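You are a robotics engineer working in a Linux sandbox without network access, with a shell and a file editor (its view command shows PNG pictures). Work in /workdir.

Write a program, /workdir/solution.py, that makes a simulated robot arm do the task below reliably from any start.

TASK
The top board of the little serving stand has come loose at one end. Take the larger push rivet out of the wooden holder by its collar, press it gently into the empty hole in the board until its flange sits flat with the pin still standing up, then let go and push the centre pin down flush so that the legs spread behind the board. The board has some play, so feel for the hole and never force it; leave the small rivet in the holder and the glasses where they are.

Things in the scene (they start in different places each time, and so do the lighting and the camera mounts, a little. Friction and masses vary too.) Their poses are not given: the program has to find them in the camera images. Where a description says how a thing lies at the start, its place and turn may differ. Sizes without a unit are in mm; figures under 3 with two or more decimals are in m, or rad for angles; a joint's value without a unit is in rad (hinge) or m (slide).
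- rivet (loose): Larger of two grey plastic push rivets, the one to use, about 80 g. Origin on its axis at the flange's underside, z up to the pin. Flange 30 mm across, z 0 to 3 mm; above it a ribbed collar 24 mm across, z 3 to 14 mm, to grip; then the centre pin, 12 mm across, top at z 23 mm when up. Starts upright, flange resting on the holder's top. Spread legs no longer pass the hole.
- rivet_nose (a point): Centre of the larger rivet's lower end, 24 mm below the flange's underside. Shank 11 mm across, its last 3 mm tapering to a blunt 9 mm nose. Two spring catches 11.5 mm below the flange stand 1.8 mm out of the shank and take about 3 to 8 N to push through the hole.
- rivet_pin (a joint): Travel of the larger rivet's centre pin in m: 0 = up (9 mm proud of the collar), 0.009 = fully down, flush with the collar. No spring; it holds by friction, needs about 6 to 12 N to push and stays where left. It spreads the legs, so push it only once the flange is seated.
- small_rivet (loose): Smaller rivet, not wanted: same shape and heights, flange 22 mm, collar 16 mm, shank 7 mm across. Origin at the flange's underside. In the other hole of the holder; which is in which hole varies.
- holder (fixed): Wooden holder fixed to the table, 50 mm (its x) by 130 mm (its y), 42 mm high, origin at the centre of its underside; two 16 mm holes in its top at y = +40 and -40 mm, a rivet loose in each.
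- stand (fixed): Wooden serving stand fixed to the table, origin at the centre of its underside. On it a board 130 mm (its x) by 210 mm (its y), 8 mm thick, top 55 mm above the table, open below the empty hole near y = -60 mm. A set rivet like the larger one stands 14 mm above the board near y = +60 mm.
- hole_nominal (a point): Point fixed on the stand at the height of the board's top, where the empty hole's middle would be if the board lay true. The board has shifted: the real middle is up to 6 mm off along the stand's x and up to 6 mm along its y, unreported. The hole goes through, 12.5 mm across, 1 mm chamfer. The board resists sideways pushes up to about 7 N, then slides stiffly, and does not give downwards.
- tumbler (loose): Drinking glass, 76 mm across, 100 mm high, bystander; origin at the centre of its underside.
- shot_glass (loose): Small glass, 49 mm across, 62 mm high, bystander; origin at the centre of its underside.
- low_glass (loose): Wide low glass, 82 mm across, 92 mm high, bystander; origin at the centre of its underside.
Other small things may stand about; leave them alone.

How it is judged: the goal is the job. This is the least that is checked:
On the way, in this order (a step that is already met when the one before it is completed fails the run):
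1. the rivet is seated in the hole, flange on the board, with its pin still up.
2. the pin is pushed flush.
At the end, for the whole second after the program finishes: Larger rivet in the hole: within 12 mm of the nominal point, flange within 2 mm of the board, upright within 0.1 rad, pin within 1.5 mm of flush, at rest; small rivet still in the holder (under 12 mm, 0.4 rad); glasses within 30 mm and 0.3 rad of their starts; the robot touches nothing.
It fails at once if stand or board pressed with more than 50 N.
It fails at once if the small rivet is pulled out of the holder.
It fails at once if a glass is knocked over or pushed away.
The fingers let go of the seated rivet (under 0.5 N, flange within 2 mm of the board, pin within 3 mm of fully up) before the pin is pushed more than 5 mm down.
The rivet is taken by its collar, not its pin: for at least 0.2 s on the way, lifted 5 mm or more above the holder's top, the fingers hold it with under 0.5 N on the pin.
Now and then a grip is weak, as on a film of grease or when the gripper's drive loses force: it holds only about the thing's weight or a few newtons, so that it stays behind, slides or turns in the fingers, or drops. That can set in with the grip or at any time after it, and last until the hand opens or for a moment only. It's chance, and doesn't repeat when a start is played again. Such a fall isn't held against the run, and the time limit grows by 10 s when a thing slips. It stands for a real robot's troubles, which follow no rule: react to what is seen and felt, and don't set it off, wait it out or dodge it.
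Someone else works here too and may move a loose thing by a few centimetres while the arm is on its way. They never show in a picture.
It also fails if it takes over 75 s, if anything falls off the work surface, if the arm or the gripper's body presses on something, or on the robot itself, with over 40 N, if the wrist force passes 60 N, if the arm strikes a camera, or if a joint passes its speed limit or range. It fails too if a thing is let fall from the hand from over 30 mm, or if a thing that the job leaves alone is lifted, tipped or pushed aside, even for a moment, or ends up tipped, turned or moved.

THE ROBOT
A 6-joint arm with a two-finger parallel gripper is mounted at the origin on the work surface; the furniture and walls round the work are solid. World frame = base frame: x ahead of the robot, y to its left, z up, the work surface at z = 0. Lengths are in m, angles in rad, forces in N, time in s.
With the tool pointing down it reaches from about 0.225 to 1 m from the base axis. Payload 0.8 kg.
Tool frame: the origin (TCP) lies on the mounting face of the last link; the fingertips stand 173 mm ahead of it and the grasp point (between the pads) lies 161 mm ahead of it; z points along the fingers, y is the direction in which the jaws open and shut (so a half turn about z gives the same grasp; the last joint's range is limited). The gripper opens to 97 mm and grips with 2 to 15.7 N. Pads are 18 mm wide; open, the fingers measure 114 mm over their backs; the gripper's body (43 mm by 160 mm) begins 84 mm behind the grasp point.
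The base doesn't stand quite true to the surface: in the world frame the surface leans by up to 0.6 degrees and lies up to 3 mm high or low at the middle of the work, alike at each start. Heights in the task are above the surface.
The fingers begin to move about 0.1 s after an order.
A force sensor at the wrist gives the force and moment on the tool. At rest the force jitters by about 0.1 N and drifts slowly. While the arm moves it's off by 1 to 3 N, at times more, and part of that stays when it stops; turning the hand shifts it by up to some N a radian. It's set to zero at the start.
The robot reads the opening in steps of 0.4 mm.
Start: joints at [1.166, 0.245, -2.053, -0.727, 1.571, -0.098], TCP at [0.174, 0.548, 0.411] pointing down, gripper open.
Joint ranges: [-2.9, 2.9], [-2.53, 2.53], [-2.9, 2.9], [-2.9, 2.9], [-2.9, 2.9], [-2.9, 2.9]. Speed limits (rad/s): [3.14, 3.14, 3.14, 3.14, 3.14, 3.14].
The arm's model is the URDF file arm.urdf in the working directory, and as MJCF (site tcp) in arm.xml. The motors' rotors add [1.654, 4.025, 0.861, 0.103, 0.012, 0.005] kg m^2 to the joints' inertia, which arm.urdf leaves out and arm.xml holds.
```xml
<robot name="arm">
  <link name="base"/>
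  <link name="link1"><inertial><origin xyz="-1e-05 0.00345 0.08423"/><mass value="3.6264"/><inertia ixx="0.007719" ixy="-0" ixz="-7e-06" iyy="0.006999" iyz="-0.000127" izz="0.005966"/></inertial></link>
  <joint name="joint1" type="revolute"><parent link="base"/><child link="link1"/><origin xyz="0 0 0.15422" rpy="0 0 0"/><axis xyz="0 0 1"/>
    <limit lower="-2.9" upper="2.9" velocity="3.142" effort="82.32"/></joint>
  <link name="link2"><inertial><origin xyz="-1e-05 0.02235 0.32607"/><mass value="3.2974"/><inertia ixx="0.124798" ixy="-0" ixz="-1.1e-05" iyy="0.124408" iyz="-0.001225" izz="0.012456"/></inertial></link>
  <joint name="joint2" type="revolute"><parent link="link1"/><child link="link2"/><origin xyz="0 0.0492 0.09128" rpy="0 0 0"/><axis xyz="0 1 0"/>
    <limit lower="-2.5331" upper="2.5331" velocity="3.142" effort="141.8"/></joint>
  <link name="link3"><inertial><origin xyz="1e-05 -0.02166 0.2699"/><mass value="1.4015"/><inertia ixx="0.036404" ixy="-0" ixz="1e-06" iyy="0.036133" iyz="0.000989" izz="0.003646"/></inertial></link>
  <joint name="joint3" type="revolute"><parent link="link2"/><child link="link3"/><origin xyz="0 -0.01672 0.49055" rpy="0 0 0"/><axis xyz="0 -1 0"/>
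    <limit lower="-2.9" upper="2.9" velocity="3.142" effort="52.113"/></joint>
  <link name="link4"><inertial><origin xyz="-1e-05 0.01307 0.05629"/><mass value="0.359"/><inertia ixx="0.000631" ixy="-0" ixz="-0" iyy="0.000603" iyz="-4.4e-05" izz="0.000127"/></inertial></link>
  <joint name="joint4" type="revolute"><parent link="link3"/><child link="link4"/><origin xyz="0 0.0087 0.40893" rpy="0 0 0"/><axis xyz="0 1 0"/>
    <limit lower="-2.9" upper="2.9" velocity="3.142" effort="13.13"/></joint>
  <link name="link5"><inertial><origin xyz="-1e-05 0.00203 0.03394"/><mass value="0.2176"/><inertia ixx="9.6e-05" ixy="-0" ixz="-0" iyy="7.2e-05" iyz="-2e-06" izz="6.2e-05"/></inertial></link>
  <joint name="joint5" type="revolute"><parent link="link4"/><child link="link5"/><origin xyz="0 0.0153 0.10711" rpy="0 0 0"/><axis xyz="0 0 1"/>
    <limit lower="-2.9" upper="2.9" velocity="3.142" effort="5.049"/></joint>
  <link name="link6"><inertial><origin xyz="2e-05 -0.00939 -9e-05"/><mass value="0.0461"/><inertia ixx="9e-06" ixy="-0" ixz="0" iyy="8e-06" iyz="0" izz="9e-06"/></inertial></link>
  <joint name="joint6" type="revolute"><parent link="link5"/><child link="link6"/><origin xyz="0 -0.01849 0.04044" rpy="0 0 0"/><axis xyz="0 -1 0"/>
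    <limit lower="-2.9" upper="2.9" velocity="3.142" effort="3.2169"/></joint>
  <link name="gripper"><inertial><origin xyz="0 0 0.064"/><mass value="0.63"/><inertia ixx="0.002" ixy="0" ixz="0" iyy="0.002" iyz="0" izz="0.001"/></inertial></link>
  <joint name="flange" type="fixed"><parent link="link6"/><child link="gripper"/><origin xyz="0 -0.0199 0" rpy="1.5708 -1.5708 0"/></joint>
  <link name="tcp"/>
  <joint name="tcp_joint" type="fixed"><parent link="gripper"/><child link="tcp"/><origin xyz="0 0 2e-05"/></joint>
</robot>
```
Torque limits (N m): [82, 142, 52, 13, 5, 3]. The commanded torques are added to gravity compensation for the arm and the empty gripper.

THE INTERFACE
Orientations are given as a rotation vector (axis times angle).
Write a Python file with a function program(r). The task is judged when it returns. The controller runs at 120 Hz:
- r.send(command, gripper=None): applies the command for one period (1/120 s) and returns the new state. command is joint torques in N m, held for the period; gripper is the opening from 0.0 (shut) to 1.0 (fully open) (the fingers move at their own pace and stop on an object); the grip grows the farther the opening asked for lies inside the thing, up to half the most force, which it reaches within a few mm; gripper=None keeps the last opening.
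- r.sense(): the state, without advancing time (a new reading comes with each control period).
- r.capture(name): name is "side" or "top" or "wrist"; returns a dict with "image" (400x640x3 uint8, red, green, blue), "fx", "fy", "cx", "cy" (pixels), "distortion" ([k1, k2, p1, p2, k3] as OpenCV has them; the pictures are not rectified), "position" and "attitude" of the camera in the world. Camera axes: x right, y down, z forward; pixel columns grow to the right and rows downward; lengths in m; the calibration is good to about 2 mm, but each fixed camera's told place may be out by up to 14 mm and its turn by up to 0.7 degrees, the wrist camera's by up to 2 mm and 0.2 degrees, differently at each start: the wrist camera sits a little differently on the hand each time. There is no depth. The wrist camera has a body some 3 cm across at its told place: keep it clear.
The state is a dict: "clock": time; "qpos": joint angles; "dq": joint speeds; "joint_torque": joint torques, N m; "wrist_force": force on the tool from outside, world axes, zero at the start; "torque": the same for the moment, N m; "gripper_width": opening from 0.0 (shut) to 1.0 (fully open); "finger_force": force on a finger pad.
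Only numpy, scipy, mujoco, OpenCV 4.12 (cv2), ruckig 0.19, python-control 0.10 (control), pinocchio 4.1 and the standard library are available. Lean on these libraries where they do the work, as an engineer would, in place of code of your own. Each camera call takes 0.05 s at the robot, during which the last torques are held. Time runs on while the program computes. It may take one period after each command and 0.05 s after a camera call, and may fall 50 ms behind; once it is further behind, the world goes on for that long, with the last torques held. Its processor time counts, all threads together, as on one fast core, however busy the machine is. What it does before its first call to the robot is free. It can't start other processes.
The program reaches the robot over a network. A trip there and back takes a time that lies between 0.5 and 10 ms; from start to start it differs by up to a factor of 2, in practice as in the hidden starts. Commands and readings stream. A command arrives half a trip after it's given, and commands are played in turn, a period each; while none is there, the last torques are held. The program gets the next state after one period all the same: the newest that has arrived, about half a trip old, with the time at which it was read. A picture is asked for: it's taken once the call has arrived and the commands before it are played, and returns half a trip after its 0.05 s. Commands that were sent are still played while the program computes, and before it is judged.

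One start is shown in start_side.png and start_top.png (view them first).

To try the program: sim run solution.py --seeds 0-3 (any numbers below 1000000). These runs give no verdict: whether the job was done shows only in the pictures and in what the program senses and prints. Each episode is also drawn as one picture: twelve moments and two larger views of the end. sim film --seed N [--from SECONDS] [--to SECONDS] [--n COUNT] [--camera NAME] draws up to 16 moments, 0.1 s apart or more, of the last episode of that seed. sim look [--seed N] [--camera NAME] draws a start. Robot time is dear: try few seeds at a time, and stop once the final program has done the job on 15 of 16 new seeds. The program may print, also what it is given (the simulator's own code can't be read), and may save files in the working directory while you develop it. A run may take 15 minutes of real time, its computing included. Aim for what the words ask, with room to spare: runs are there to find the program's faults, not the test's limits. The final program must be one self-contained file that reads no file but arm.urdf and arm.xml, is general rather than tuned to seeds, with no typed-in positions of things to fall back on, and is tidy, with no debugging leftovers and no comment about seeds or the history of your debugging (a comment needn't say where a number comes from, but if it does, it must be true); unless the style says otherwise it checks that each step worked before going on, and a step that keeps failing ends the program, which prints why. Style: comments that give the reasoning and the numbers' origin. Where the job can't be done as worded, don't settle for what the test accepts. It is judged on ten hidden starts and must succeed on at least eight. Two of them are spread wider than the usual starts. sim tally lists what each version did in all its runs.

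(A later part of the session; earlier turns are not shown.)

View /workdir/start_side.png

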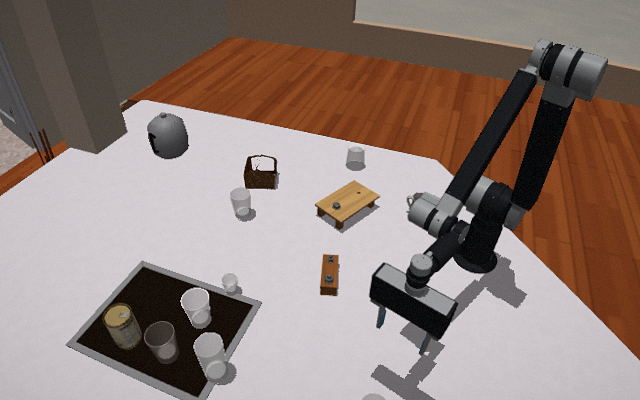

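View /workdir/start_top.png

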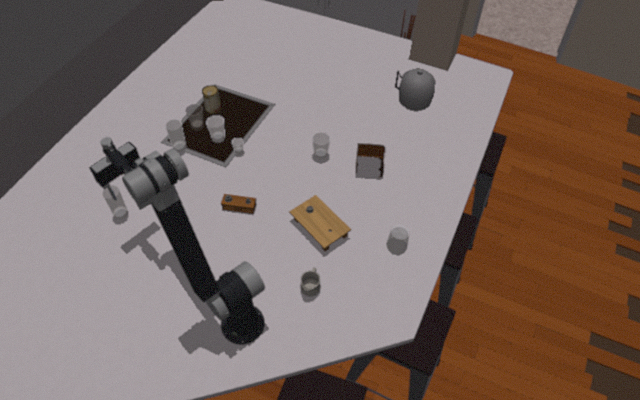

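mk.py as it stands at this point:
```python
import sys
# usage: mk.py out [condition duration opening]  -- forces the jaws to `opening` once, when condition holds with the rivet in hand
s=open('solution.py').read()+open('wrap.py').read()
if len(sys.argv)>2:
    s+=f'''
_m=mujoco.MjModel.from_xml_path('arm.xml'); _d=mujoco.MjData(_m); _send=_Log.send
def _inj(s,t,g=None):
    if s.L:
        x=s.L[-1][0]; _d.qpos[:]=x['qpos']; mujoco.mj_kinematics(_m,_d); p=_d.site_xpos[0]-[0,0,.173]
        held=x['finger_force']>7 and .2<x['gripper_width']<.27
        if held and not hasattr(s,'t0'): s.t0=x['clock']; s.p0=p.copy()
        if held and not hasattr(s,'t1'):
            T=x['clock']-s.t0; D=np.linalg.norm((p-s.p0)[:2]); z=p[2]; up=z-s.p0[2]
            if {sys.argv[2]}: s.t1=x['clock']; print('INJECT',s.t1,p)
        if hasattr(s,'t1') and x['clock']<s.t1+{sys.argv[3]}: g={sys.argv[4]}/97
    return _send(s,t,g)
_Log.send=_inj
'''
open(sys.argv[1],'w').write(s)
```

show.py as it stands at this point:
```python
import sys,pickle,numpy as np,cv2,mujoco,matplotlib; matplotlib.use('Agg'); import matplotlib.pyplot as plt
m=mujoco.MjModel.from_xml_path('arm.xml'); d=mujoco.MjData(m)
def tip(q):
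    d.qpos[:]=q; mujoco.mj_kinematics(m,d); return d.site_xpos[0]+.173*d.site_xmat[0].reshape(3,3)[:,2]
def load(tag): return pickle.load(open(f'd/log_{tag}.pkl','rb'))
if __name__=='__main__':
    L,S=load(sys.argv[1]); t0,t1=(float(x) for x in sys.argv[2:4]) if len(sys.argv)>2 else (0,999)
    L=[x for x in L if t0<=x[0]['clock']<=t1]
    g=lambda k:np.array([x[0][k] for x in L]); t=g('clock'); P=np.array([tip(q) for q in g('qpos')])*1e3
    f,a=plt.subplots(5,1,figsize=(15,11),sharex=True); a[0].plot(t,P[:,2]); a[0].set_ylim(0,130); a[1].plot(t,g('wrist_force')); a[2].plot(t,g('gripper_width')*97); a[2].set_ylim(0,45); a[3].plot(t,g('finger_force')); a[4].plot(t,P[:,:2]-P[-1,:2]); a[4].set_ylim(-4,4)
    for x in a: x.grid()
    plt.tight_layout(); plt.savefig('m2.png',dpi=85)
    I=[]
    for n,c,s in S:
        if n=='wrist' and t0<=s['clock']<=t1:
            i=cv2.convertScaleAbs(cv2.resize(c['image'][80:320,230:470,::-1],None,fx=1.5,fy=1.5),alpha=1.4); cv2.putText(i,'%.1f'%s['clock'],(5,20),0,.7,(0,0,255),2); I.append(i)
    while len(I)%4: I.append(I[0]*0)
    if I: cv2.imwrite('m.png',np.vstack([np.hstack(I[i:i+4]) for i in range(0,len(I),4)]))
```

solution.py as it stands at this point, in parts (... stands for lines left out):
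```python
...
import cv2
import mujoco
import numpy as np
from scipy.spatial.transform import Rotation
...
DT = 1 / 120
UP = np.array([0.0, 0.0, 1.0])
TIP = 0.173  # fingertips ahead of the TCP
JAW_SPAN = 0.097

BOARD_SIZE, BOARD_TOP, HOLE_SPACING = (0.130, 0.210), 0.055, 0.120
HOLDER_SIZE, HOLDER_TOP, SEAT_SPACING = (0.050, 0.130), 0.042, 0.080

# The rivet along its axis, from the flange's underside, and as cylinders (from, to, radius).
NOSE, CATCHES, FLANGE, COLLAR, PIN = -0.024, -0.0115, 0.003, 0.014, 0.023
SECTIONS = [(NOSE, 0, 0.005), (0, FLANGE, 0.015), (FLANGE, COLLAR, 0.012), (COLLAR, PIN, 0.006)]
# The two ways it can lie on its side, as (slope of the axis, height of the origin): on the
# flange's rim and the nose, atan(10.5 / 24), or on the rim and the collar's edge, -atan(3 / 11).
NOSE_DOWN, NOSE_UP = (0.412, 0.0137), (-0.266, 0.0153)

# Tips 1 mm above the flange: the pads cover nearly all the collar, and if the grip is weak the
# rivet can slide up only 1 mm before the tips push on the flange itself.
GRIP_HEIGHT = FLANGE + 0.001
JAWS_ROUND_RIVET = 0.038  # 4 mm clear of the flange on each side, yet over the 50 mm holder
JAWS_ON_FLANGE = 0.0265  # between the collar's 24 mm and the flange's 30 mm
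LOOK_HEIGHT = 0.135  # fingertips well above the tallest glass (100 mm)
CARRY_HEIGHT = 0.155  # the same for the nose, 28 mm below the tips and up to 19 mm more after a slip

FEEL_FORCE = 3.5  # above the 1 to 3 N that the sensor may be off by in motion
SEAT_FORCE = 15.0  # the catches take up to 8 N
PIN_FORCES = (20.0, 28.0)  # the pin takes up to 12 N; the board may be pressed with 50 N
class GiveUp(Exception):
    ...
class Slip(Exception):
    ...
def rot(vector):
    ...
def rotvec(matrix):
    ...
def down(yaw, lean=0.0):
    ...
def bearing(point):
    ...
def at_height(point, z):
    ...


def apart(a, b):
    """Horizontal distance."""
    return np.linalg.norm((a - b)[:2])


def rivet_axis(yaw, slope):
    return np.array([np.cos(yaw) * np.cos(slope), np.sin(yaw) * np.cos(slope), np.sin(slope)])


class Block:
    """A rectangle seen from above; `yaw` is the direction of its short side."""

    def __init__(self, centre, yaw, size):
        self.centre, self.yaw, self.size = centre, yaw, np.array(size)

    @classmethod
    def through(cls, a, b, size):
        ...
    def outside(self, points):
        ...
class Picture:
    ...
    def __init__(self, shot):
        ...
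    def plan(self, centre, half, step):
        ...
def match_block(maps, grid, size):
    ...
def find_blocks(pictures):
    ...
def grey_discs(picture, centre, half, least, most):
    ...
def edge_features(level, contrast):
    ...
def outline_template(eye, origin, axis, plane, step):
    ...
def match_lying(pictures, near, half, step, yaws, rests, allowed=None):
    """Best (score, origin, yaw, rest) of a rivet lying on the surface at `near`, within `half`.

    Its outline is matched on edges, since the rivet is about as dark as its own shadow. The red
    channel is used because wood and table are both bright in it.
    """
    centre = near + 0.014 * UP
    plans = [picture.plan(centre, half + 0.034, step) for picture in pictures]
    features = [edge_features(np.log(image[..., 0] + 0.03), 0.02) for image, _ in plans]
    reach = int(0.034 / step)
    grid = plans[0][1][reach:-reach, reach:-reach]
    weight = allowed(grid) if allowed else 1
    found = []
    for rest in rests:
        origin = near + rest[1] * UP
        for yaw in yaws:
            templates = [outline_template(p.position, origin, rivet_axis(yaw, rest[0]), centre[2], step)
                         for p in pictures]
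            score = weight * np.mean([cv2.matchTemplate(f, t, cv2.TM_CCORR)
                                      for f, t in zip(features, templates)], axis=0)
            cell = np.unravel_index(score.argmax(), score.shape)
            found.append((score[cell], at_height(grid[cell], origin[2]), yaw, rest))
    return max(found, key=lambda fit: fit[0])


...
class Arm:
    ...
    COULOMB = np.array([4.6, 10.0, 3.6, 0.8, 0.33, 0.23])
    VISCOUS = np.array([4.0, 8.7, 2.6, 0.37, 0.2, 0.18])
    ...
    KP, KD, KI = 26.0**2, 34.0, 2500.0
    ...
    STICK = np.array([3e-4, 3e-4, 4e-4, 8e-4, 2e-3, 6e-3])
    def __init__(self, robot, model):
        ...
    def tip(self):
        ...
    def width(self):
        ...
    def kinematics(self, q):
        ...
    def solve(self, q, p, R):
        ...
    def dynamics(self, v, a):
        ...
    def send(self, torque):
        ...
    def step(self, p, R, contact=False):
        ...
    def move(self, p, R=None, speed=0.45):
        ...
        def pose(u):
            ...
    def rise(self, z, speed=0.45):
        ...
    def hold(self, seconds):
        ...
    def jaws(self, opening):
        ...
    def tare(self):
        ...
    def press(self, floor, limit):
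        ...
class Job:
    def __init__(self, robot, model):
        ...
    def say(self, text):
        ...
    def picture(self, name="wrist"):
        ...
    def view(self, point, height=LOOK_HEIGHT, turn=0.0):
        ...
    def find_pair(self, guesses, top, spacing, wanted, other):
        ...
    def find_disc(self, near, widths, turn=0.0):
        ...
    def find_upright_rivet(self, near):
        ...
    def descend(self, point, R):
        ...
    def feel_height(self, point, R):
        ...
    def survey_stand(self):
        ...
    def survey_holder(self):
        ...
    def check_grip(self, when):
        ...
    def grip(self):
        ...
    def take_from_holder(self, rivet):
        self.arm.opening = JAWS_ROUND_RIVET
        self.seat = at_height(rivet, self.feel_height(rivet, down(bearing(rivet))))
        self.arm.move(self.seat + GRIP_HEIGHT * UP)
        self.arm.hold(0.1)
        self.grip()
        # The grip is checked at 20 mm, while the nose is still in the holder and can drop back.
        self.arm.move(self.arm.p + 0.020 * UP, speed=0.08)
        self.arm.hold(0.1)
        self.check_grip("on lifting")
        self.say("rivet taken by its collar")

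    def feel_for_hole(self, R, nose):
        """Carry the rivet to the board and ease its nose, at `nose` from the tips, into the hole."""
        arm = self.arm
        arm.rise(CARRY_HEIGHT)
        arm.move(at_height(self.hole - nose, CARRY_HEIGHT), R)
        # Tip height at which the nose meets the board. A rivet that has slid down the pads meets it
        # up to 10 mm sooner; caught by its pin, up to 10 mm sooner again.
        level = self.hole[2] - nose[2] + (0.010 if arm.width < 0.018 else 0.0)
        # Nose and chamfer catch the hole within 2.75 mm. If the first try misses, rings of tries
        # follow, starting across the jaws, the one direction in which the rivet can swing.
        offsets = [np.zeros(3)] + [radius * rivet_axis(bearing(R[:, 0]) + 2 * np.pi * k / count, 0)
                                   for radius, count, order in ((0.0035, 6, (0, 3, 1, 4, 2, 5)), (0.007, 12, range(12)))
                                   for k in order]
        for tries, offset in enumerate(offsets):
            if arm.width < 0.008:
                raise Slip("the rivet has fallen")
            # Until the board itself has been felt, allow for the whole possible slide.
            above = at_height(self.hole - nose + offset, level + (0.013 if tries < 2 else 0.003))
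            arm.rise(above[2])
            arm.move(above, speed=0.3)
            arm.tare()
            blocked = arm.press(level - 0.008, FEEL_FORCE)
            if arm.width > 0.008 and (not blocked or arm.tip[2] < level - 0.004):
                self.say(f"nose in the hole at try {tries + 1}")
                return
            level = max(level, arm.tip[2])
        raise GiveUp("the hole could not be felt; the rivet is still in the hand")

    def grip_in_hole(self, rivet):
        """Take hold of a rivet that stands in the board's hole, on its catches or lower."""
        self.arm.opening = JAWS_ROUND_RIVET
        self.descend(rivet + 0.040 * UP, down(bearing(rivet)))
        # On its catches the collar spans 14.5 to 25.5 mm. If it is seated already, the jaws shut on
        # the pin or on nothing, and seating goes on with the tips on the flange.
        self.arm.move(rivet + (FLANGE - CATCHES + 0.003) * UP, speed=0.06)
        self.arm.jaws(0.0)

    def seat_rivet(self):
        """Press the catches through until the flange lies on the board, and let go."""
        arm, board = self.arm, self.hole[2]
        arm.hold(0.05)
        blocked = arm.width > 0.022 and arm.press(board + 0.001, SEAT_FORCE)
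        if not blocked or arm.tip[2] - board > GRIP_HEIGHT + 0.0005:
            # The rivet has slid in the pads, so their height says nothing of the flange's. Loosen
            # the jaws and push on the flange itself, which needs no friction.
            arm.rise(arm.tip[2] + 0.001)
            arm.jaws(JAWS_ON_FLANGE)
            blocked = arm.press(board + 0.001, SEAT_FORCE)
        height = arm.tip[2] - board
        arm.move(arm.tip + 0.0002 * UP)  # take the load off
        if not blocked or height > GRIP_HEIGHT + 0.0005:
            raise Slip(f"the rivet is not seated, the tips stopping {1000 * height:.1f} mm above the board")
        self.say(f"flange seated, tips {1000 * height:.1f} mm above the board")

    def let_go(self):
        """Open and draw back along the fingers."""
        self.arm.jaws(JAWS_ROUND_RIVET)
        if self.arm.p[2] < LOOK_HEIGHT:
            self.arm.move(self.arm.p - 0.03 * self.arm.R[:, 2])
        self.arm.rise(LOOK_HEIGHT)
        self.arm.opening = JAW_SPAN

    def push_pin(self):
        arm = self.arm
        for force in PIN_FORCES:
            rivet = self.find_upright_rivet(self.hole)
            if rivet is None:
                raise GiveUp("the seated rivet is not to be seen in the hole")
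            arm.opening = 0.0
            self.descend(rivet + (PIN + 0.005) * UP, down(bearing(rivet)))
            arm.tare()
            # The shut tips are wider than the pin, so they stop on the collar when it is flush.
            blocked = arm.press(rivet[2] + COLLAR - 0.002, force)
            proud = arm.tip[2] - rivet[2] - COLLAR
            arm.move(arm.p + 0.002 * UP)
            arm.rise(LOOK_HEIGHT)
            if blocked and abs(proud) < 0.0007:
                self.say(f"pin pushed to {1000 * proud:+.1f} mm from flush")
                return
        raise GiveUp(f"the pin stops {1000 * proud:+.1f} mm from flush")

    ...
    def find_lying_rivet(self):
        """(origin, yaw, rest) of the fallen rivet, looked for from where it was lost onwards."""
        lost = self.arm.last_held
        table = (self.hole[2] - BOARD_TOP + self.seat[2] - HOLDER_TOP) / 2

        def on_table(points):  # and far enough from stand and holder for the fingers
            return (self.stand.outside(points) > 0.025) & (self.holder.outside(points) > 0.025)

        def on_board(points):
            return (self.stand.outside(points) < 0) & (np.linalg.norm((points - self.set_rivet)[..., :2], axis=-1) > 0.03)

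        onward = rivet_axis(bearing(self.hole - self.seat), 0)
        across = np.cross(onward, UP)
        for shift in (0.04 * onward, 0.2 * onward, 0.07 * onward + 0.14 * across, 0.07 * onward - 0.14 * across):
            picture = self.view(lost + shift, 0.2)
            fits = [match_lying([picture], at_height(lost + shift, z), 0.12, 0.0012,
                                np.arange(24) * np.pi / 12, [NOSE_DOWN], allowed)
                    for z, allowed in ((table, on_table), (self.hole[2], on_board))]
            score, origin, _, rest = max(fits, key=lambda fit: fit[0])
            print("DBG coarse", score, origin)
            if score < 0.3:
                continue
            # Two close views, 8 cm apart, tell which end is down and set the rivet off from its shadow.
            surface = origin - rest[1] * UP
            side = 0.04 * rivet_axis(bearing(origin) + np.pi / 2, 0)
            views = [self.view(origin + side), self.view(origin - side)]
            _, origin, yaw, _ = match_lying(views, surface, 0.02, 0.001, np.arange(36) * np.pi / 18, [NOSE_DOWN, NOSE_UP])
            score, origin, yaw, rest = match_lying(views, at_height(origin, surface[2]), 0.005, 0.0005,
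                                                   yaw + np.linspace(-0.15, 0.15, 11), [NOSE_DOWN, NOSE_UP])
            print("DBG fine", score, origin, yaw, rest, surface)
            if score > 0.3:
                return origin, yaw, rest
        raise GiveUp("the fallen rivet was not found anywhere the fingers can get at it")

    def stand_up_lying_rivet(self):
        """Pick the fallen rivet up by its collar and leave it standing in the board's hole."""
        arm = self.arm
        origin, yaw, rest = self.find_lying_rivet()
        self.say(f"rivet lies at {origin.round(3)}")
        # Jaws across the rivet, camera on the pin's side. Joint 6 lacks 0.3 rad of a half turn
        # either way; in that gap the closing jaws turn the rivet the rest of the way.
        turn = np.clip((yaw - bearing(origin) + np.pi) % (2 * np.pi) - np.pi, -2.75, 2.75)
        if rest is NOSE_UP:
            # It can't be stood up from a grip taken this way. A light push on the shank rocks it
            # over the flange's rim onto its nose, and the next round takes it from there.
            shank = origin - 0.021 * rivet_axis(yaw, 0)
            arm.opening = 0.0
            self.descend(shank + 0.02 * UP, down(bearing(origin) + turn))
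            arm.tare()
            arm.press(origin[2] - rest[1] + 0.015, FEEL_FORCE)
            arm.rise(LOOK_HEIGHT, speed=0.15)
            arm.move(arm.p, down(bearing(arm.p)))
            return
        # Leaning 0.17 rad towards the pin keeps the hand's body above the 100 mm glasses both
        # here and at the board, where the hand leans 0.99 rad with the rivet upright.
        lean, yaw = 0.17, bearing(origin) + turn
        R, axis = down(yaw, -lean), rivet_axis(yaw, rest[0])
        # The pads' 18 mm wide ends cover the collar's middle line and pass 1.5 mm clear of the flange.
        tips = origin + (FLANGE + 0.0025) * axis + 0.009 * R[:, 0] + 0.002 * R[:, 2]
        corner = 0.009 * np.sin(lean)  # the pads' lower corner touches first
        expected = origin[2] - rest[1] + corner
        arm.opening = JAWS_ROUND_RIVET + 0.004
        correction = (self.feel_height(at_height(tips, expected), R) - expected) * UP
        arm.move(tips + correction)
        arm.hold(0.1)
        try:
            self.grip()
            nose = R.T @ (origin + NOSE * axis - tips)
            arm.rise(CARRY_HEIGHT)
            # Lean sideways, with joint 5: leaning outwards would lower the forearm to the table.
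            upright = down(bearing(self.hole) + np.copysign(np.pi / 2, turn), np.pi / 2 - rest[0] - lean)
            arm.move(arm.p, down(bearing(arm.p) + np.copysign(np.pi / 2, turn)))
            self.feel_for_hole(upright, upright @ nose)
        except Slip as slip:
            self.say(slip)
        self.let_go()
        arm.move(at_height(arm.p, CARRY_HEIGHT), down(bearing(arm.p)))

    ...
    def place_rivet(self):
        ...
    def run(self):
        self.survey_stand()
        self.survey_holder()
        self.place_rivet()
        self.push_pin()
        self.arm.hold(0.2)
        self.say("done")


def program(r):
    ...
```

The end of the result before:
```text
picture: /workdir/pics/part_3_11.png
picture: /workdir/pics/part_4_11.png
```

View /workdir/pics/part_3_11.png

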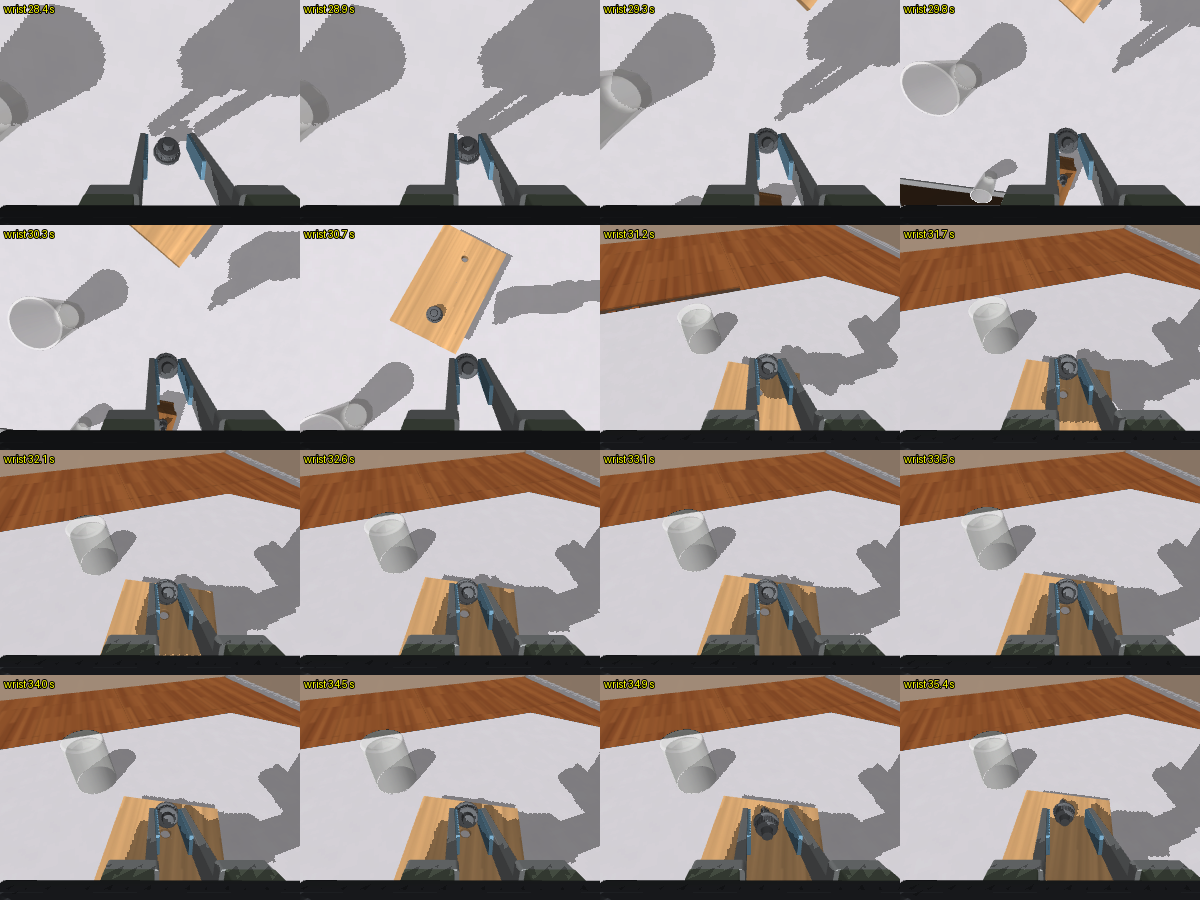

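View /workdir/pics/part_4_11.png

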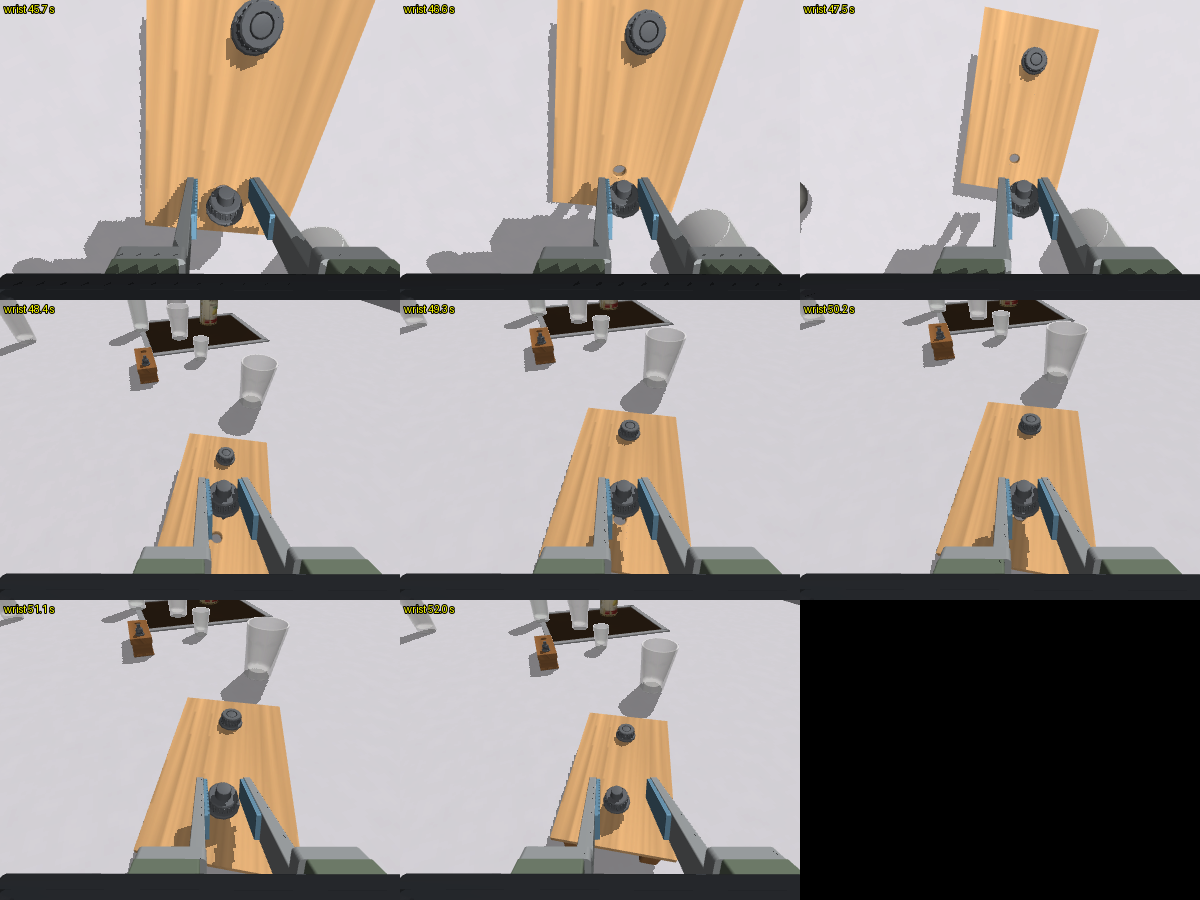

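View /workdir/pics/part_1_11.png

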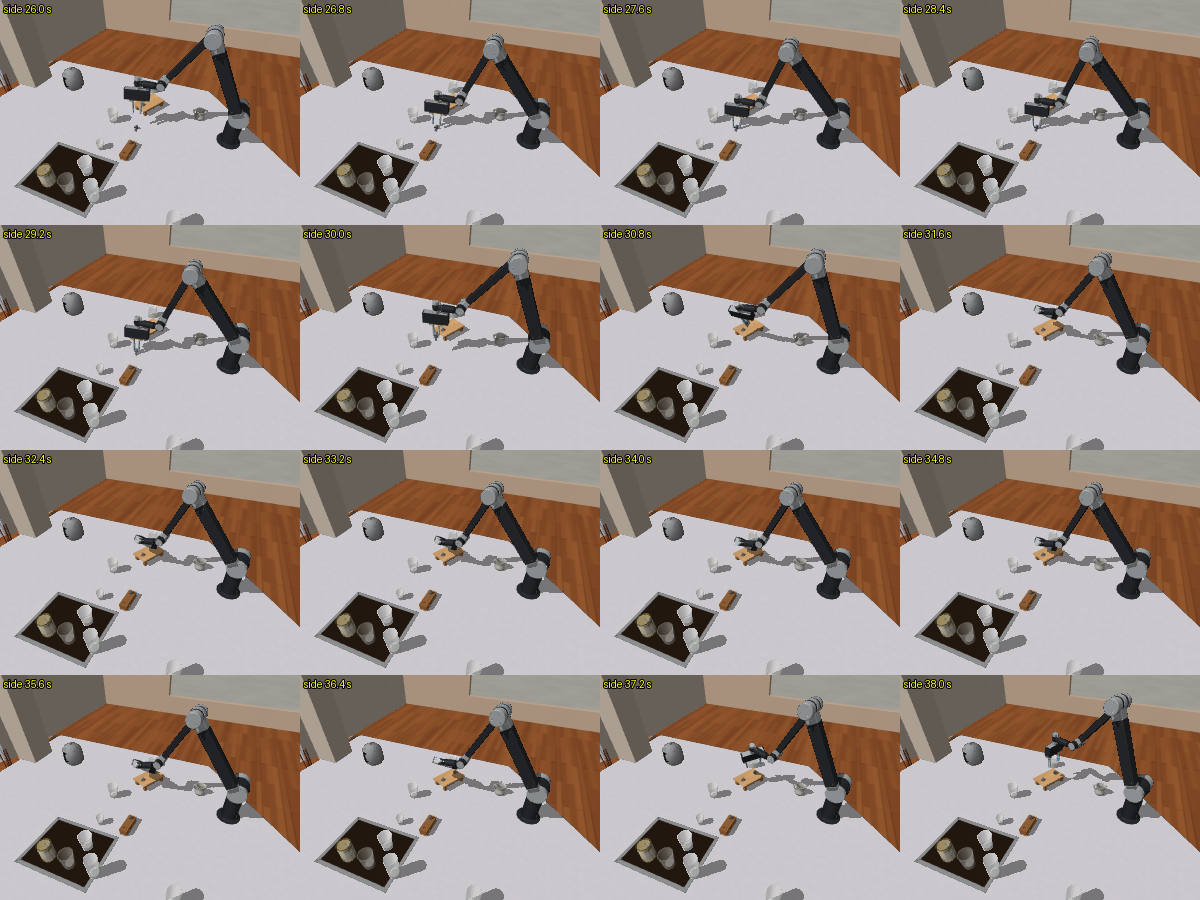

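```bash
cd /workdir; python - <<'E'
s=open('solution.py').read()
a=s.index("        # Nose and chamfer catch"); b=s.index("            if arm.width < 0.008:\n                raise Slip")
s=s[:a]+"        for tries, offset in enumerate(search_pattern(bearing(R[:, 0]))):\n"+s[b:]
s=s.replace('''class Block:
''','''def search_pattern(yaw):
    """Where to try the nose, relative to where the hole was seen.

    Nose and chamfer catch within 2.75 mm, so rings of 3.5 and 7 mm cover the board's play. They
    begin along `yaw`, the one direction in which the rivet can swing between the pads. The middle
    comes up again third: once a miss has shown where the nose meets the board, a rivet that hangs
    low in the pads and stops on its catches can't be taken for a miss.
    """
    inner = [0.0035 * direction(yaw + k * np.pi / 3) for k in (0, 3, 1, 4, 2, 5)]
    outer = [0.007 * direction(yaw + k * np.pi / 6 + back) for k in (0, 1, -1, 2, -2, 3) for back in (0, np.pi)]
    return [np.zeros(3), inner[0], np.zeros(3)] + inner[1:] + outer


class Block:
''')
s=s.replace("def rivet_axis(yaw, slope):","def direction(yaw, slope=0.0):")
import re
s=s.replace("rivet_axis(","direction(").replace("direction(yaw, 0)","direction(yaw)").replace("self.seat), 0)","self.seat))").replace("np.pi / 2, 0)","np.pi / 2)")
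s=s.replace("""        # On its catches the collar spans 14.5 to 25.5 mm. If it is seated already, the jaws shut on
        # the pin or on nothing, and seating goes on with the tips on the flange.
        self.arm.move(rivet + (FLANGE - CATCHES + 0.003) * UP, speed=0.06)
""","""        # The tips pass 3 mm above the flange of a rivet on its catches. If it is seated already, the
        # jaws shut on the pin instead, and seating goes on with the tips on the flange.
        self.arm.move(rivet + (ON_CATCHES + FLANGE + 0.003) * UP, speed=0.06)
""")
s=s.replace("NOSE, CATCHES, FLANGE, COLLAR, PIN = -0.024, -0.0115, 0.003, 0.014, 0.023","NOSE, FLANGE, COLLAR, PIN = -0.024, 0.003, 0.014, 0.023")
s=s.replace("# The two ways it can lie","ON_CATCHES = 0.0137  # measured: the flange's height above the board when the catches meet the hole\n# The two ways it can lie")
s=s.replace("if blocked and abs(proud) < 0.0007:","if blocked and proud < 0.0006:  # under load a flush pin reads 0.1 to 0.5 mm low")
s=s.replace("The pads' 18 mm wide ends cover the collar's middle line and pass 1.5 mm clear of the flange.","The 18 mm wide pads reach past the collar's middle line and keep 1.4 mm from the flange.")
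open('solution.py','w').write(s)
E
cat > t4.py <<'E'
import glob,show
from solution import *
for f in sorted(glob.glob('d/log_*')):
    S=show.load(f[6:10])[1]; o=[]
    for k in (3,6):
        P=Picture(S[k][1]); c=at_height(P.position,0)
        for dy in (-.12,.12):
            o.append(round(float(match_lying([P],c+[0,dy,0],.1,.0012,np.arange(24)*np.pi/12,[NOSE_DOWN])[0]),2))
    print(f,o)
E
python t4.py
python mk.py inj.py "up>.001" .32 30; sim run inj.py --seeds 20 | tee out.txt
python mk.py inj2.py; python - <<'E'
s=open('inj2.py').read()
s=s.replace("self.arm.move(self.seat + GRIP_HEIGHT * UP)","self.arm.move(self.seat + .0115 * UP)"); open('inj2.py','w').write(s)
s=s.replace("self.seat + .0115 * UP","self.seat + GRIP_HEIGHT * UP").replace("        self.place_rivet()","        self.hole+=[-.003,.004,0]\n        self.place_rivet()"); open('inj3.py','w').write(s)
E
sim run inj2.py --seeds 13; sim run inj3.py --seeds 15
```

```text
d/log_1212.pkl [0.4, 0.63, 0.55, 0.6]
d/log_2545.pkl [0.31, 0.52, 0.54, 0.47]
d/log_3074.pkl [0.43, 0.62, 0.53, 0.68]
d/log_3871.pkl [0.51, 0.59, 0.61, 0.33]
d/log_4728.pkl [0.26, 0.69, 0.71, 0.46]
d/log_4793.pkl [0.45, 0.6, 0.61, 0.41]
d/log_7266.pkl [0.49, 0.56, 0.58, 0.45]
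d/log_7446.pkl [0.29, 0.69, 0.28, 0.74]
d/log_8291.pkl [0.49, 0.67, 0.55, 0.68]
d/log_9992.pkl [0.39, 0.67, 0.61, 0.41]
seed 20: ran (36.95 s, 0.42 s of it while the program computed)
  peaks (forces smoothed over 0.04 s; joint_speed as a share of its limit): {'wrist_N': 19.85, 'joint_speed': 0.66}
  printed:
     10.0 s  hole at [ 0.6102 -0.2422  0.054 ]
    INJECT 16.7583 [0.58780869 0.23382095 0.04554089]
     17.2 s  the jaws are 27.6 mm apart on lifting; looking for the rivet
     22.8 s  rivet taken by its collar
     27.9 s  nose in the hole at try 1
     29.9 s  flange seated, tips 3.2 mm above the board
     35.4 s  pin pushed to -0.4 mm from flush
     35.6 s  done
    LOG 6710
seed 20 drawn, picture: /workdir/pics/film_17_20.png
1 run
seed 13: ran (30.88 s, 0.41 s of it while the program computed)
  peaks (forces smoothed over 0.04 s; joint_speed as a share of its limit): {'wrist_N': 21.54, 'joint_speed': 0.66}
  printed:
      9.1 s  hole at [ 0.4886 -0.0262  0.0549]
     15.7 s  rivet taken by its collar
     20.5 s  nose in the hole at try 1
     23.9 s  flange seated, tips 1.3 mm above the board
     29.3 s  pin pushed to -0.5 mm from flush
     29.5 s  done
    LOG 9281
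seed 13 drawn, picture: /workdir/pics/film_18_13.png
1 run
seed 15: ran (43.38 s, 0.45 s of it while the program computed)
  peaks (forces smoothed over 0.04 s; joint_speed as a share of its limit): {'wrist_N': 5.77, 'joint_speed': 0.66}
  printed:
      9.2 s  hole at [ 0.544  -0.0427  0.0543]
     15.3 s  rivet taken by its collar
    Stopped: the hole could not be felt; the rivet is still in the hand.
    LOG 7492
seed 15 drawn, picture: /workdir/pics/film_19_15.png
1 run
```

```bash
cd /workdir; python show.py 9281 19 25; cp m2.png m3.png; python show.py 7492 17 43; python - <<'E'
import cv2,numpy as np
cv2.imwrite('m.png',np.hstack([cv2.imread('m3.png'),cv2.imread('m2.png')]))
E
sim film --seed 15 --from 18 --to 42 --n 12 --camera wrist
```

View /workdir/m.png

```text
picture: /workdir/pics/part_5_15.png
```

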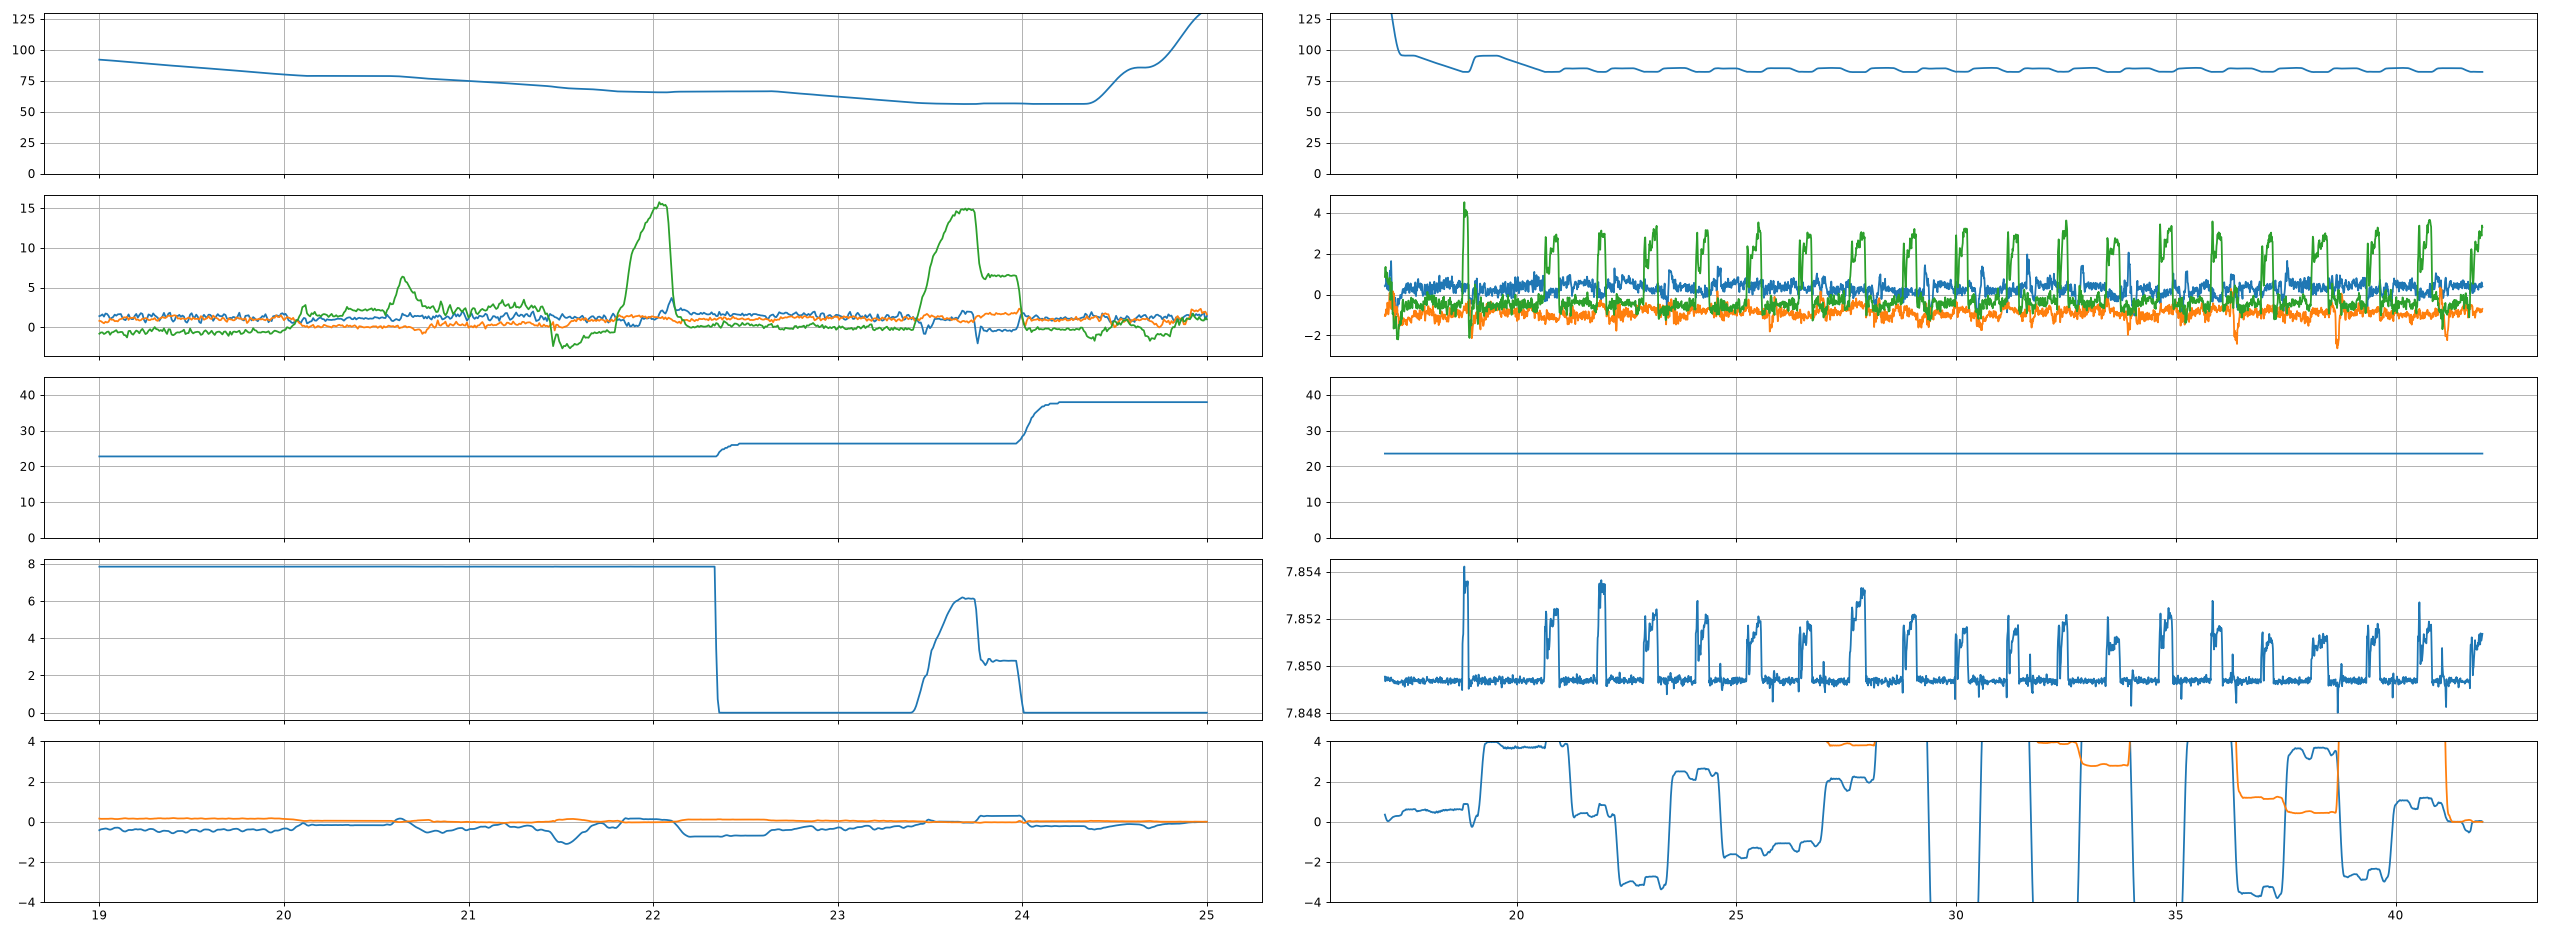

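```bash
cd /workdir; python - <<'E'
from show import *
L,S=load('7492'); t=np.array([x[0]['clock'] for x in L]); P=np.array([tip(x[0]['qpos']) for x in L])*1e3; F=np.array([x[0]['wrist_force'] for x in L])
from scipy.signal import find_peaks
for i in find_peaks(-P[:,2],prominence=1.5)[0]:
    if t[i]>18: d=P[i,:2]-[544,-42.7]; print(round(t[i],1),d.round(1),round(np.hypot(*d),1),round(P[i,2]-54.3,2),(F[i-8:i].mean(0)-F[i+30:i+60].mean(0)).round(1))
for tag in ('7492','9281','6710'):
  from solution import *
  S=load(tag)[1]; I=[]
E
python - <<'E'
import cv2,numpy as np
from show import *
S=load('7492')[1]
cv2.imwrite('m.png',np.hstack([cv2.resize(c['image'][80:170,280:370,::-1],None,fx=4,fy=4) for n,c,s in S[4:8]]))
E
```

View /workdir/pics/part_5_15.png

```text
18.8 [-2.7  4. ] 4.8 27.79 [0.  0.2 2.1]
20.9 [0.5 3.7] 3.7 27.81 [-0.4  0.   2.7]
21.9 [-2.8  4.1] 4.9 27.84 [-0.6  0.6  3. ]
23.2 [-6.4  4.3] 7.7 27.92 [-0.4  0.1  3.6]
24.3 [-1.   6.9] 6.9 27.86 [-0.6 -0.1  3.2]
25.5 [-4.9  1.2] 5.1 27.87 [0.2 0.2 3.3]
26.6 [-4.6  7. ] 8.4 27.91 [-0.2 -0.5  3. ]
27.8 [-1.4  1. ] 1.7 27.64 [0.1 0.4 3.3]
29.0 [3.8 3.4] 5.1 27.81 [-0.1  0.2  3.2]
30.2 [-9.9  4.6] 10.9 27.97 [0.  0.6 3.6]
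31.4 [3.2 6.9] 7.6 27.84 [-0.2  0.2  3.2]
32.5 [-9.2  1. ] 9.2 27.94 [-0.2  0.1  3.4]
33.5 [ 2.6 -0. ] 2.6 27.73 [-0.3  0.8  1.5]
34.8 [-8.6  7.8] 11.6 27.95 [0.1 0.4 3.4]
35.8 [0.9 9.7] 9.7 27.85 [-0.3 -0.2  1.1]
37.1 [-6.9 -1.7] 7.1 27.94 [-0.1  0.2  3. ]
38.4 [ 0.  -2.4] 2.4 27.7 [-0.1  0.2  3.2]
39.6 [-6.  10.2] 11.8 27.92 [-0.1  0.2  3.3]
40.8 [-2.5 10.8] 11.1 27.88 [-0.2  0.2  3.8]
```

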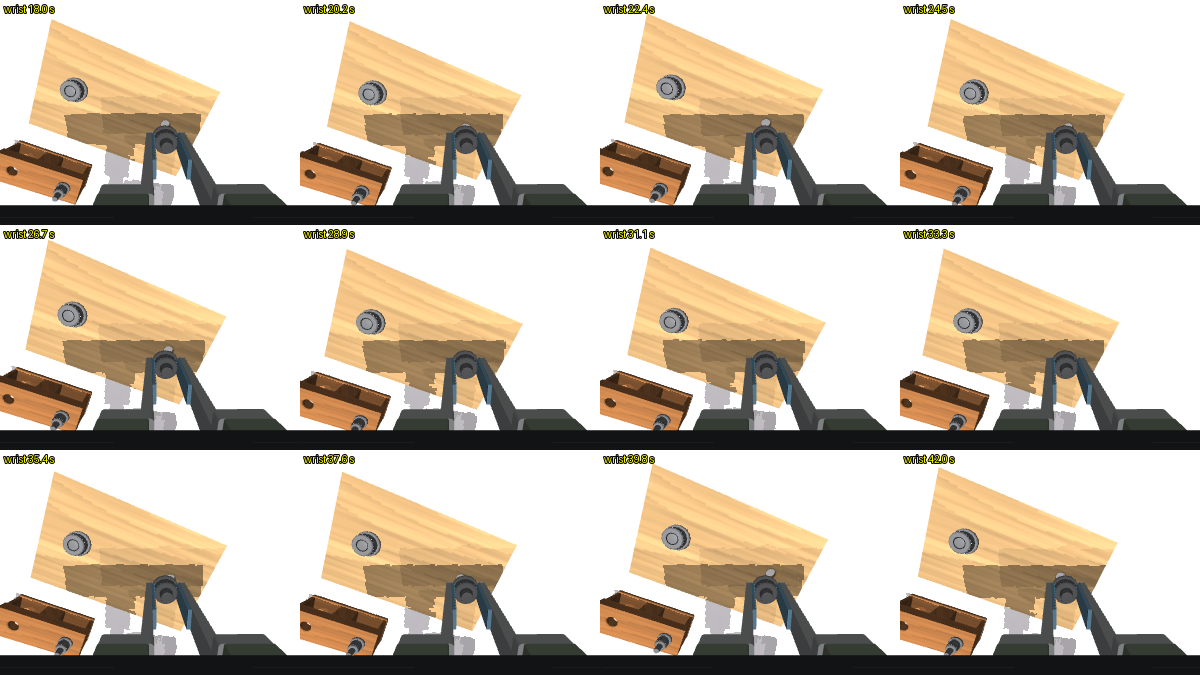

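```bash
cd /workdir; python - <<'E'
s=open('solution.py').read()
a=s.index("    Nose and chamfer catch within"); b=s.index("class Block:")
s=s[:a]+'''    In trials the nose went in only within about 1.6 mm (further out, friction holds it on the
    chamfer), so the tries form a hexagonal lattice of 2.5 mm, which leaves no point over 1.45 mm
    from one. It is drawn out along `yaw`, the one direction in which the rivet can swing between
    the pads. The middle comes up again third: once a miss has shown where the nose meets the
    board, a rivet that hangs low in the pads and stops on its catches is not taken for a miss.
    """
    lattice = [0.0025 * (i * direction(0) + j * direction(np.pi / 3)) for i in range(-4, 5) for j in range(-3, 4)]
    lattice.sort(key=lambda p: np.hypot(p[0], 1.4 * p[1]))
    return [rot(yaw * UP) @ p for p in lattice[:2] + lattice[:1] + lattice[2:31]]


'''+s[b:]
a=s.index("        blocked = arm.width > 0.022 and"); b=s.index("    def let_go")
s=s[:a]+'''        seated = arm.width > 0.022 and arm.press(board, SEAT_FORCE) and arm.tip[2] - board < GRIP_HEIGHT + 0.0005
        if not seated:
            # The pads sit high on the rivet, so their height says nothing of the flange's. Loosen
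            # the jaws and push on the flange itself, which needs no friction. The tips' bevelled
            # edges meet a seated flange below its top (measured: 1.3 mm above the board).
            arm.rise(arm.tip[2] + 0.001)
            arm.jaws(JAWS_ON_FLANGE)
            seated = arm.press(board - 0.001, SEAT_FORCE) and arm.tip[2] - board < FLANGE and arm.width < 0.028
        height = arm.tip[2] - board
        arm.move(arm.tip + 0.0005 * UP)  # take the load off
        if not seated:
            raise Slip(f"the rivet is not seated, the tips stopping {1000 * height:.1f} mm above the board")
        self.say(f"flange seated, tips {1000 * height:.1f} mm above the board")

'''+s[b:]
s=s.replace("JAWS_ON_FLANGE = 0.0265","JAWS_ON_FLANGE = 0.026").replace("1.3 mm above the board)","some 1.5 mm above the board)")
s=s.replace("(FLANGE + 0.0025) * axis + 0.009 * R[:, 0] + 0.002 * R[:, 2]","(FLANGE + 0.003) * axis + 0.009 * R[:, 0] + 0.0035 * R[:, 2]")
s=s.replace("reach past the collar's middle line and keep 1.4 mm from the flange.","reach 3.5 mm past the collar's middle line and keep 1 mm from the flange.")
s=s.replace("""if the grip is weak the
# rivet can slide up only 1 mm before the tips push on the flange itself.""","""if the grip is weak the
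# rivet can slide up only a little before the tips push on the flange itself.""")
open('solution.py','w').write(s)
E
cat > t4.py <<'E'
import glob,show
from solution import *
for f in sorted(glob.glob('d/log_*')):
    S=show.load(f[6:10])[1]; o=[]
    st,ho=find_blocks([Picture(x[1]) for x in S[:2]])
    for k in (3,6):
        P=Picture(S[k][1]); c=at_height(P.position,0)
        for dx,dy in ((0,-.15),(0,.15),(.1,0)):
            o.append(round(float(match_lying([P],c+[dx,dy,0],.1,.0012,np.arange(24)*np.pi/12,[NOSE_DOWN],lambda g:(st[0].outside(g)>.04)&(ho[0].outside(g)>.04))[0]),2))
    print(f,o)
E
python t4.py; python -c "
from solution import *
print(np.array(search_pattern(0))[:,:2].T.round(4)*1e3)"
```

```text
d/log_1212.pkl [0.37, 0.29, 0.22, 0.55, 0.24, 0.23]
d/log_2545.pkl [0.31, 0.07, 0.22, 0.54, 0.24, 0.24]
d/log_3074.pkl [0.42, 0.25, 0.22, 0.53, 0.46, 0.3]
d/log_3871.pkl [0.25, 0.08, 0.23, 0.38, 0.28, 0.24]
d/log_4728.pkl [0.03, 0.39, 0.23, 0.54, 0.43, 0.29]
d/log_4793.pkl [0.03, 0.23, 0.23, 0.61, 0.33, 0.24]
d/log_6710.pkl [0.34, 0.43, 0.22, 0.53, 0.39, 0.37]
d/log_7266.pkl [0.44, 0.1, 0.22, 0.58, 0.25, 0.22]
d/log_7446.pkl [0.24, 0.36, 0.22, 0.29, 0.29, 0.22]
d/log_7492.pkl [0.06, 0.17, 0.23, 0.54, 0.37, 0.23]
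d/log_8291.pkl [0.42, 0.35, 0.22, 0.56, 0.38, 0.32]
d/log_9281.pkl [0.05, 0.08, 0.22, 0.54, 0.23, 0.34]
d/log_9992.pkl [0.37, 0.39, 0.22, 0.47, 0.3, 0.24]
[[ 0.  -2.5  0.   2.5 -1.2  1.2 -1.3  1.3 -3.8 -3.8  3.8  3.8 -5.   5.
   0.  -0.  -2.5  2.5 -2.5  2.5 -6.2 -6.2  6.2  6.2 -7.5  7.5 -5.  -5.
   5.   5.  -1.2  1.3]
 [ 0.   0.   0.   0.   2.2 -2.2 -2.2  2.2  2.2 -2.2  2.2 -2.2  0.   0.
   4.3 -4.3  4.3 -4.3 -4.3  4.3  2.2 -2.2  2.2 -2.2  0.   0.   4.3 -4.3
   4.3 -4.3  6.5  6.5]]
```

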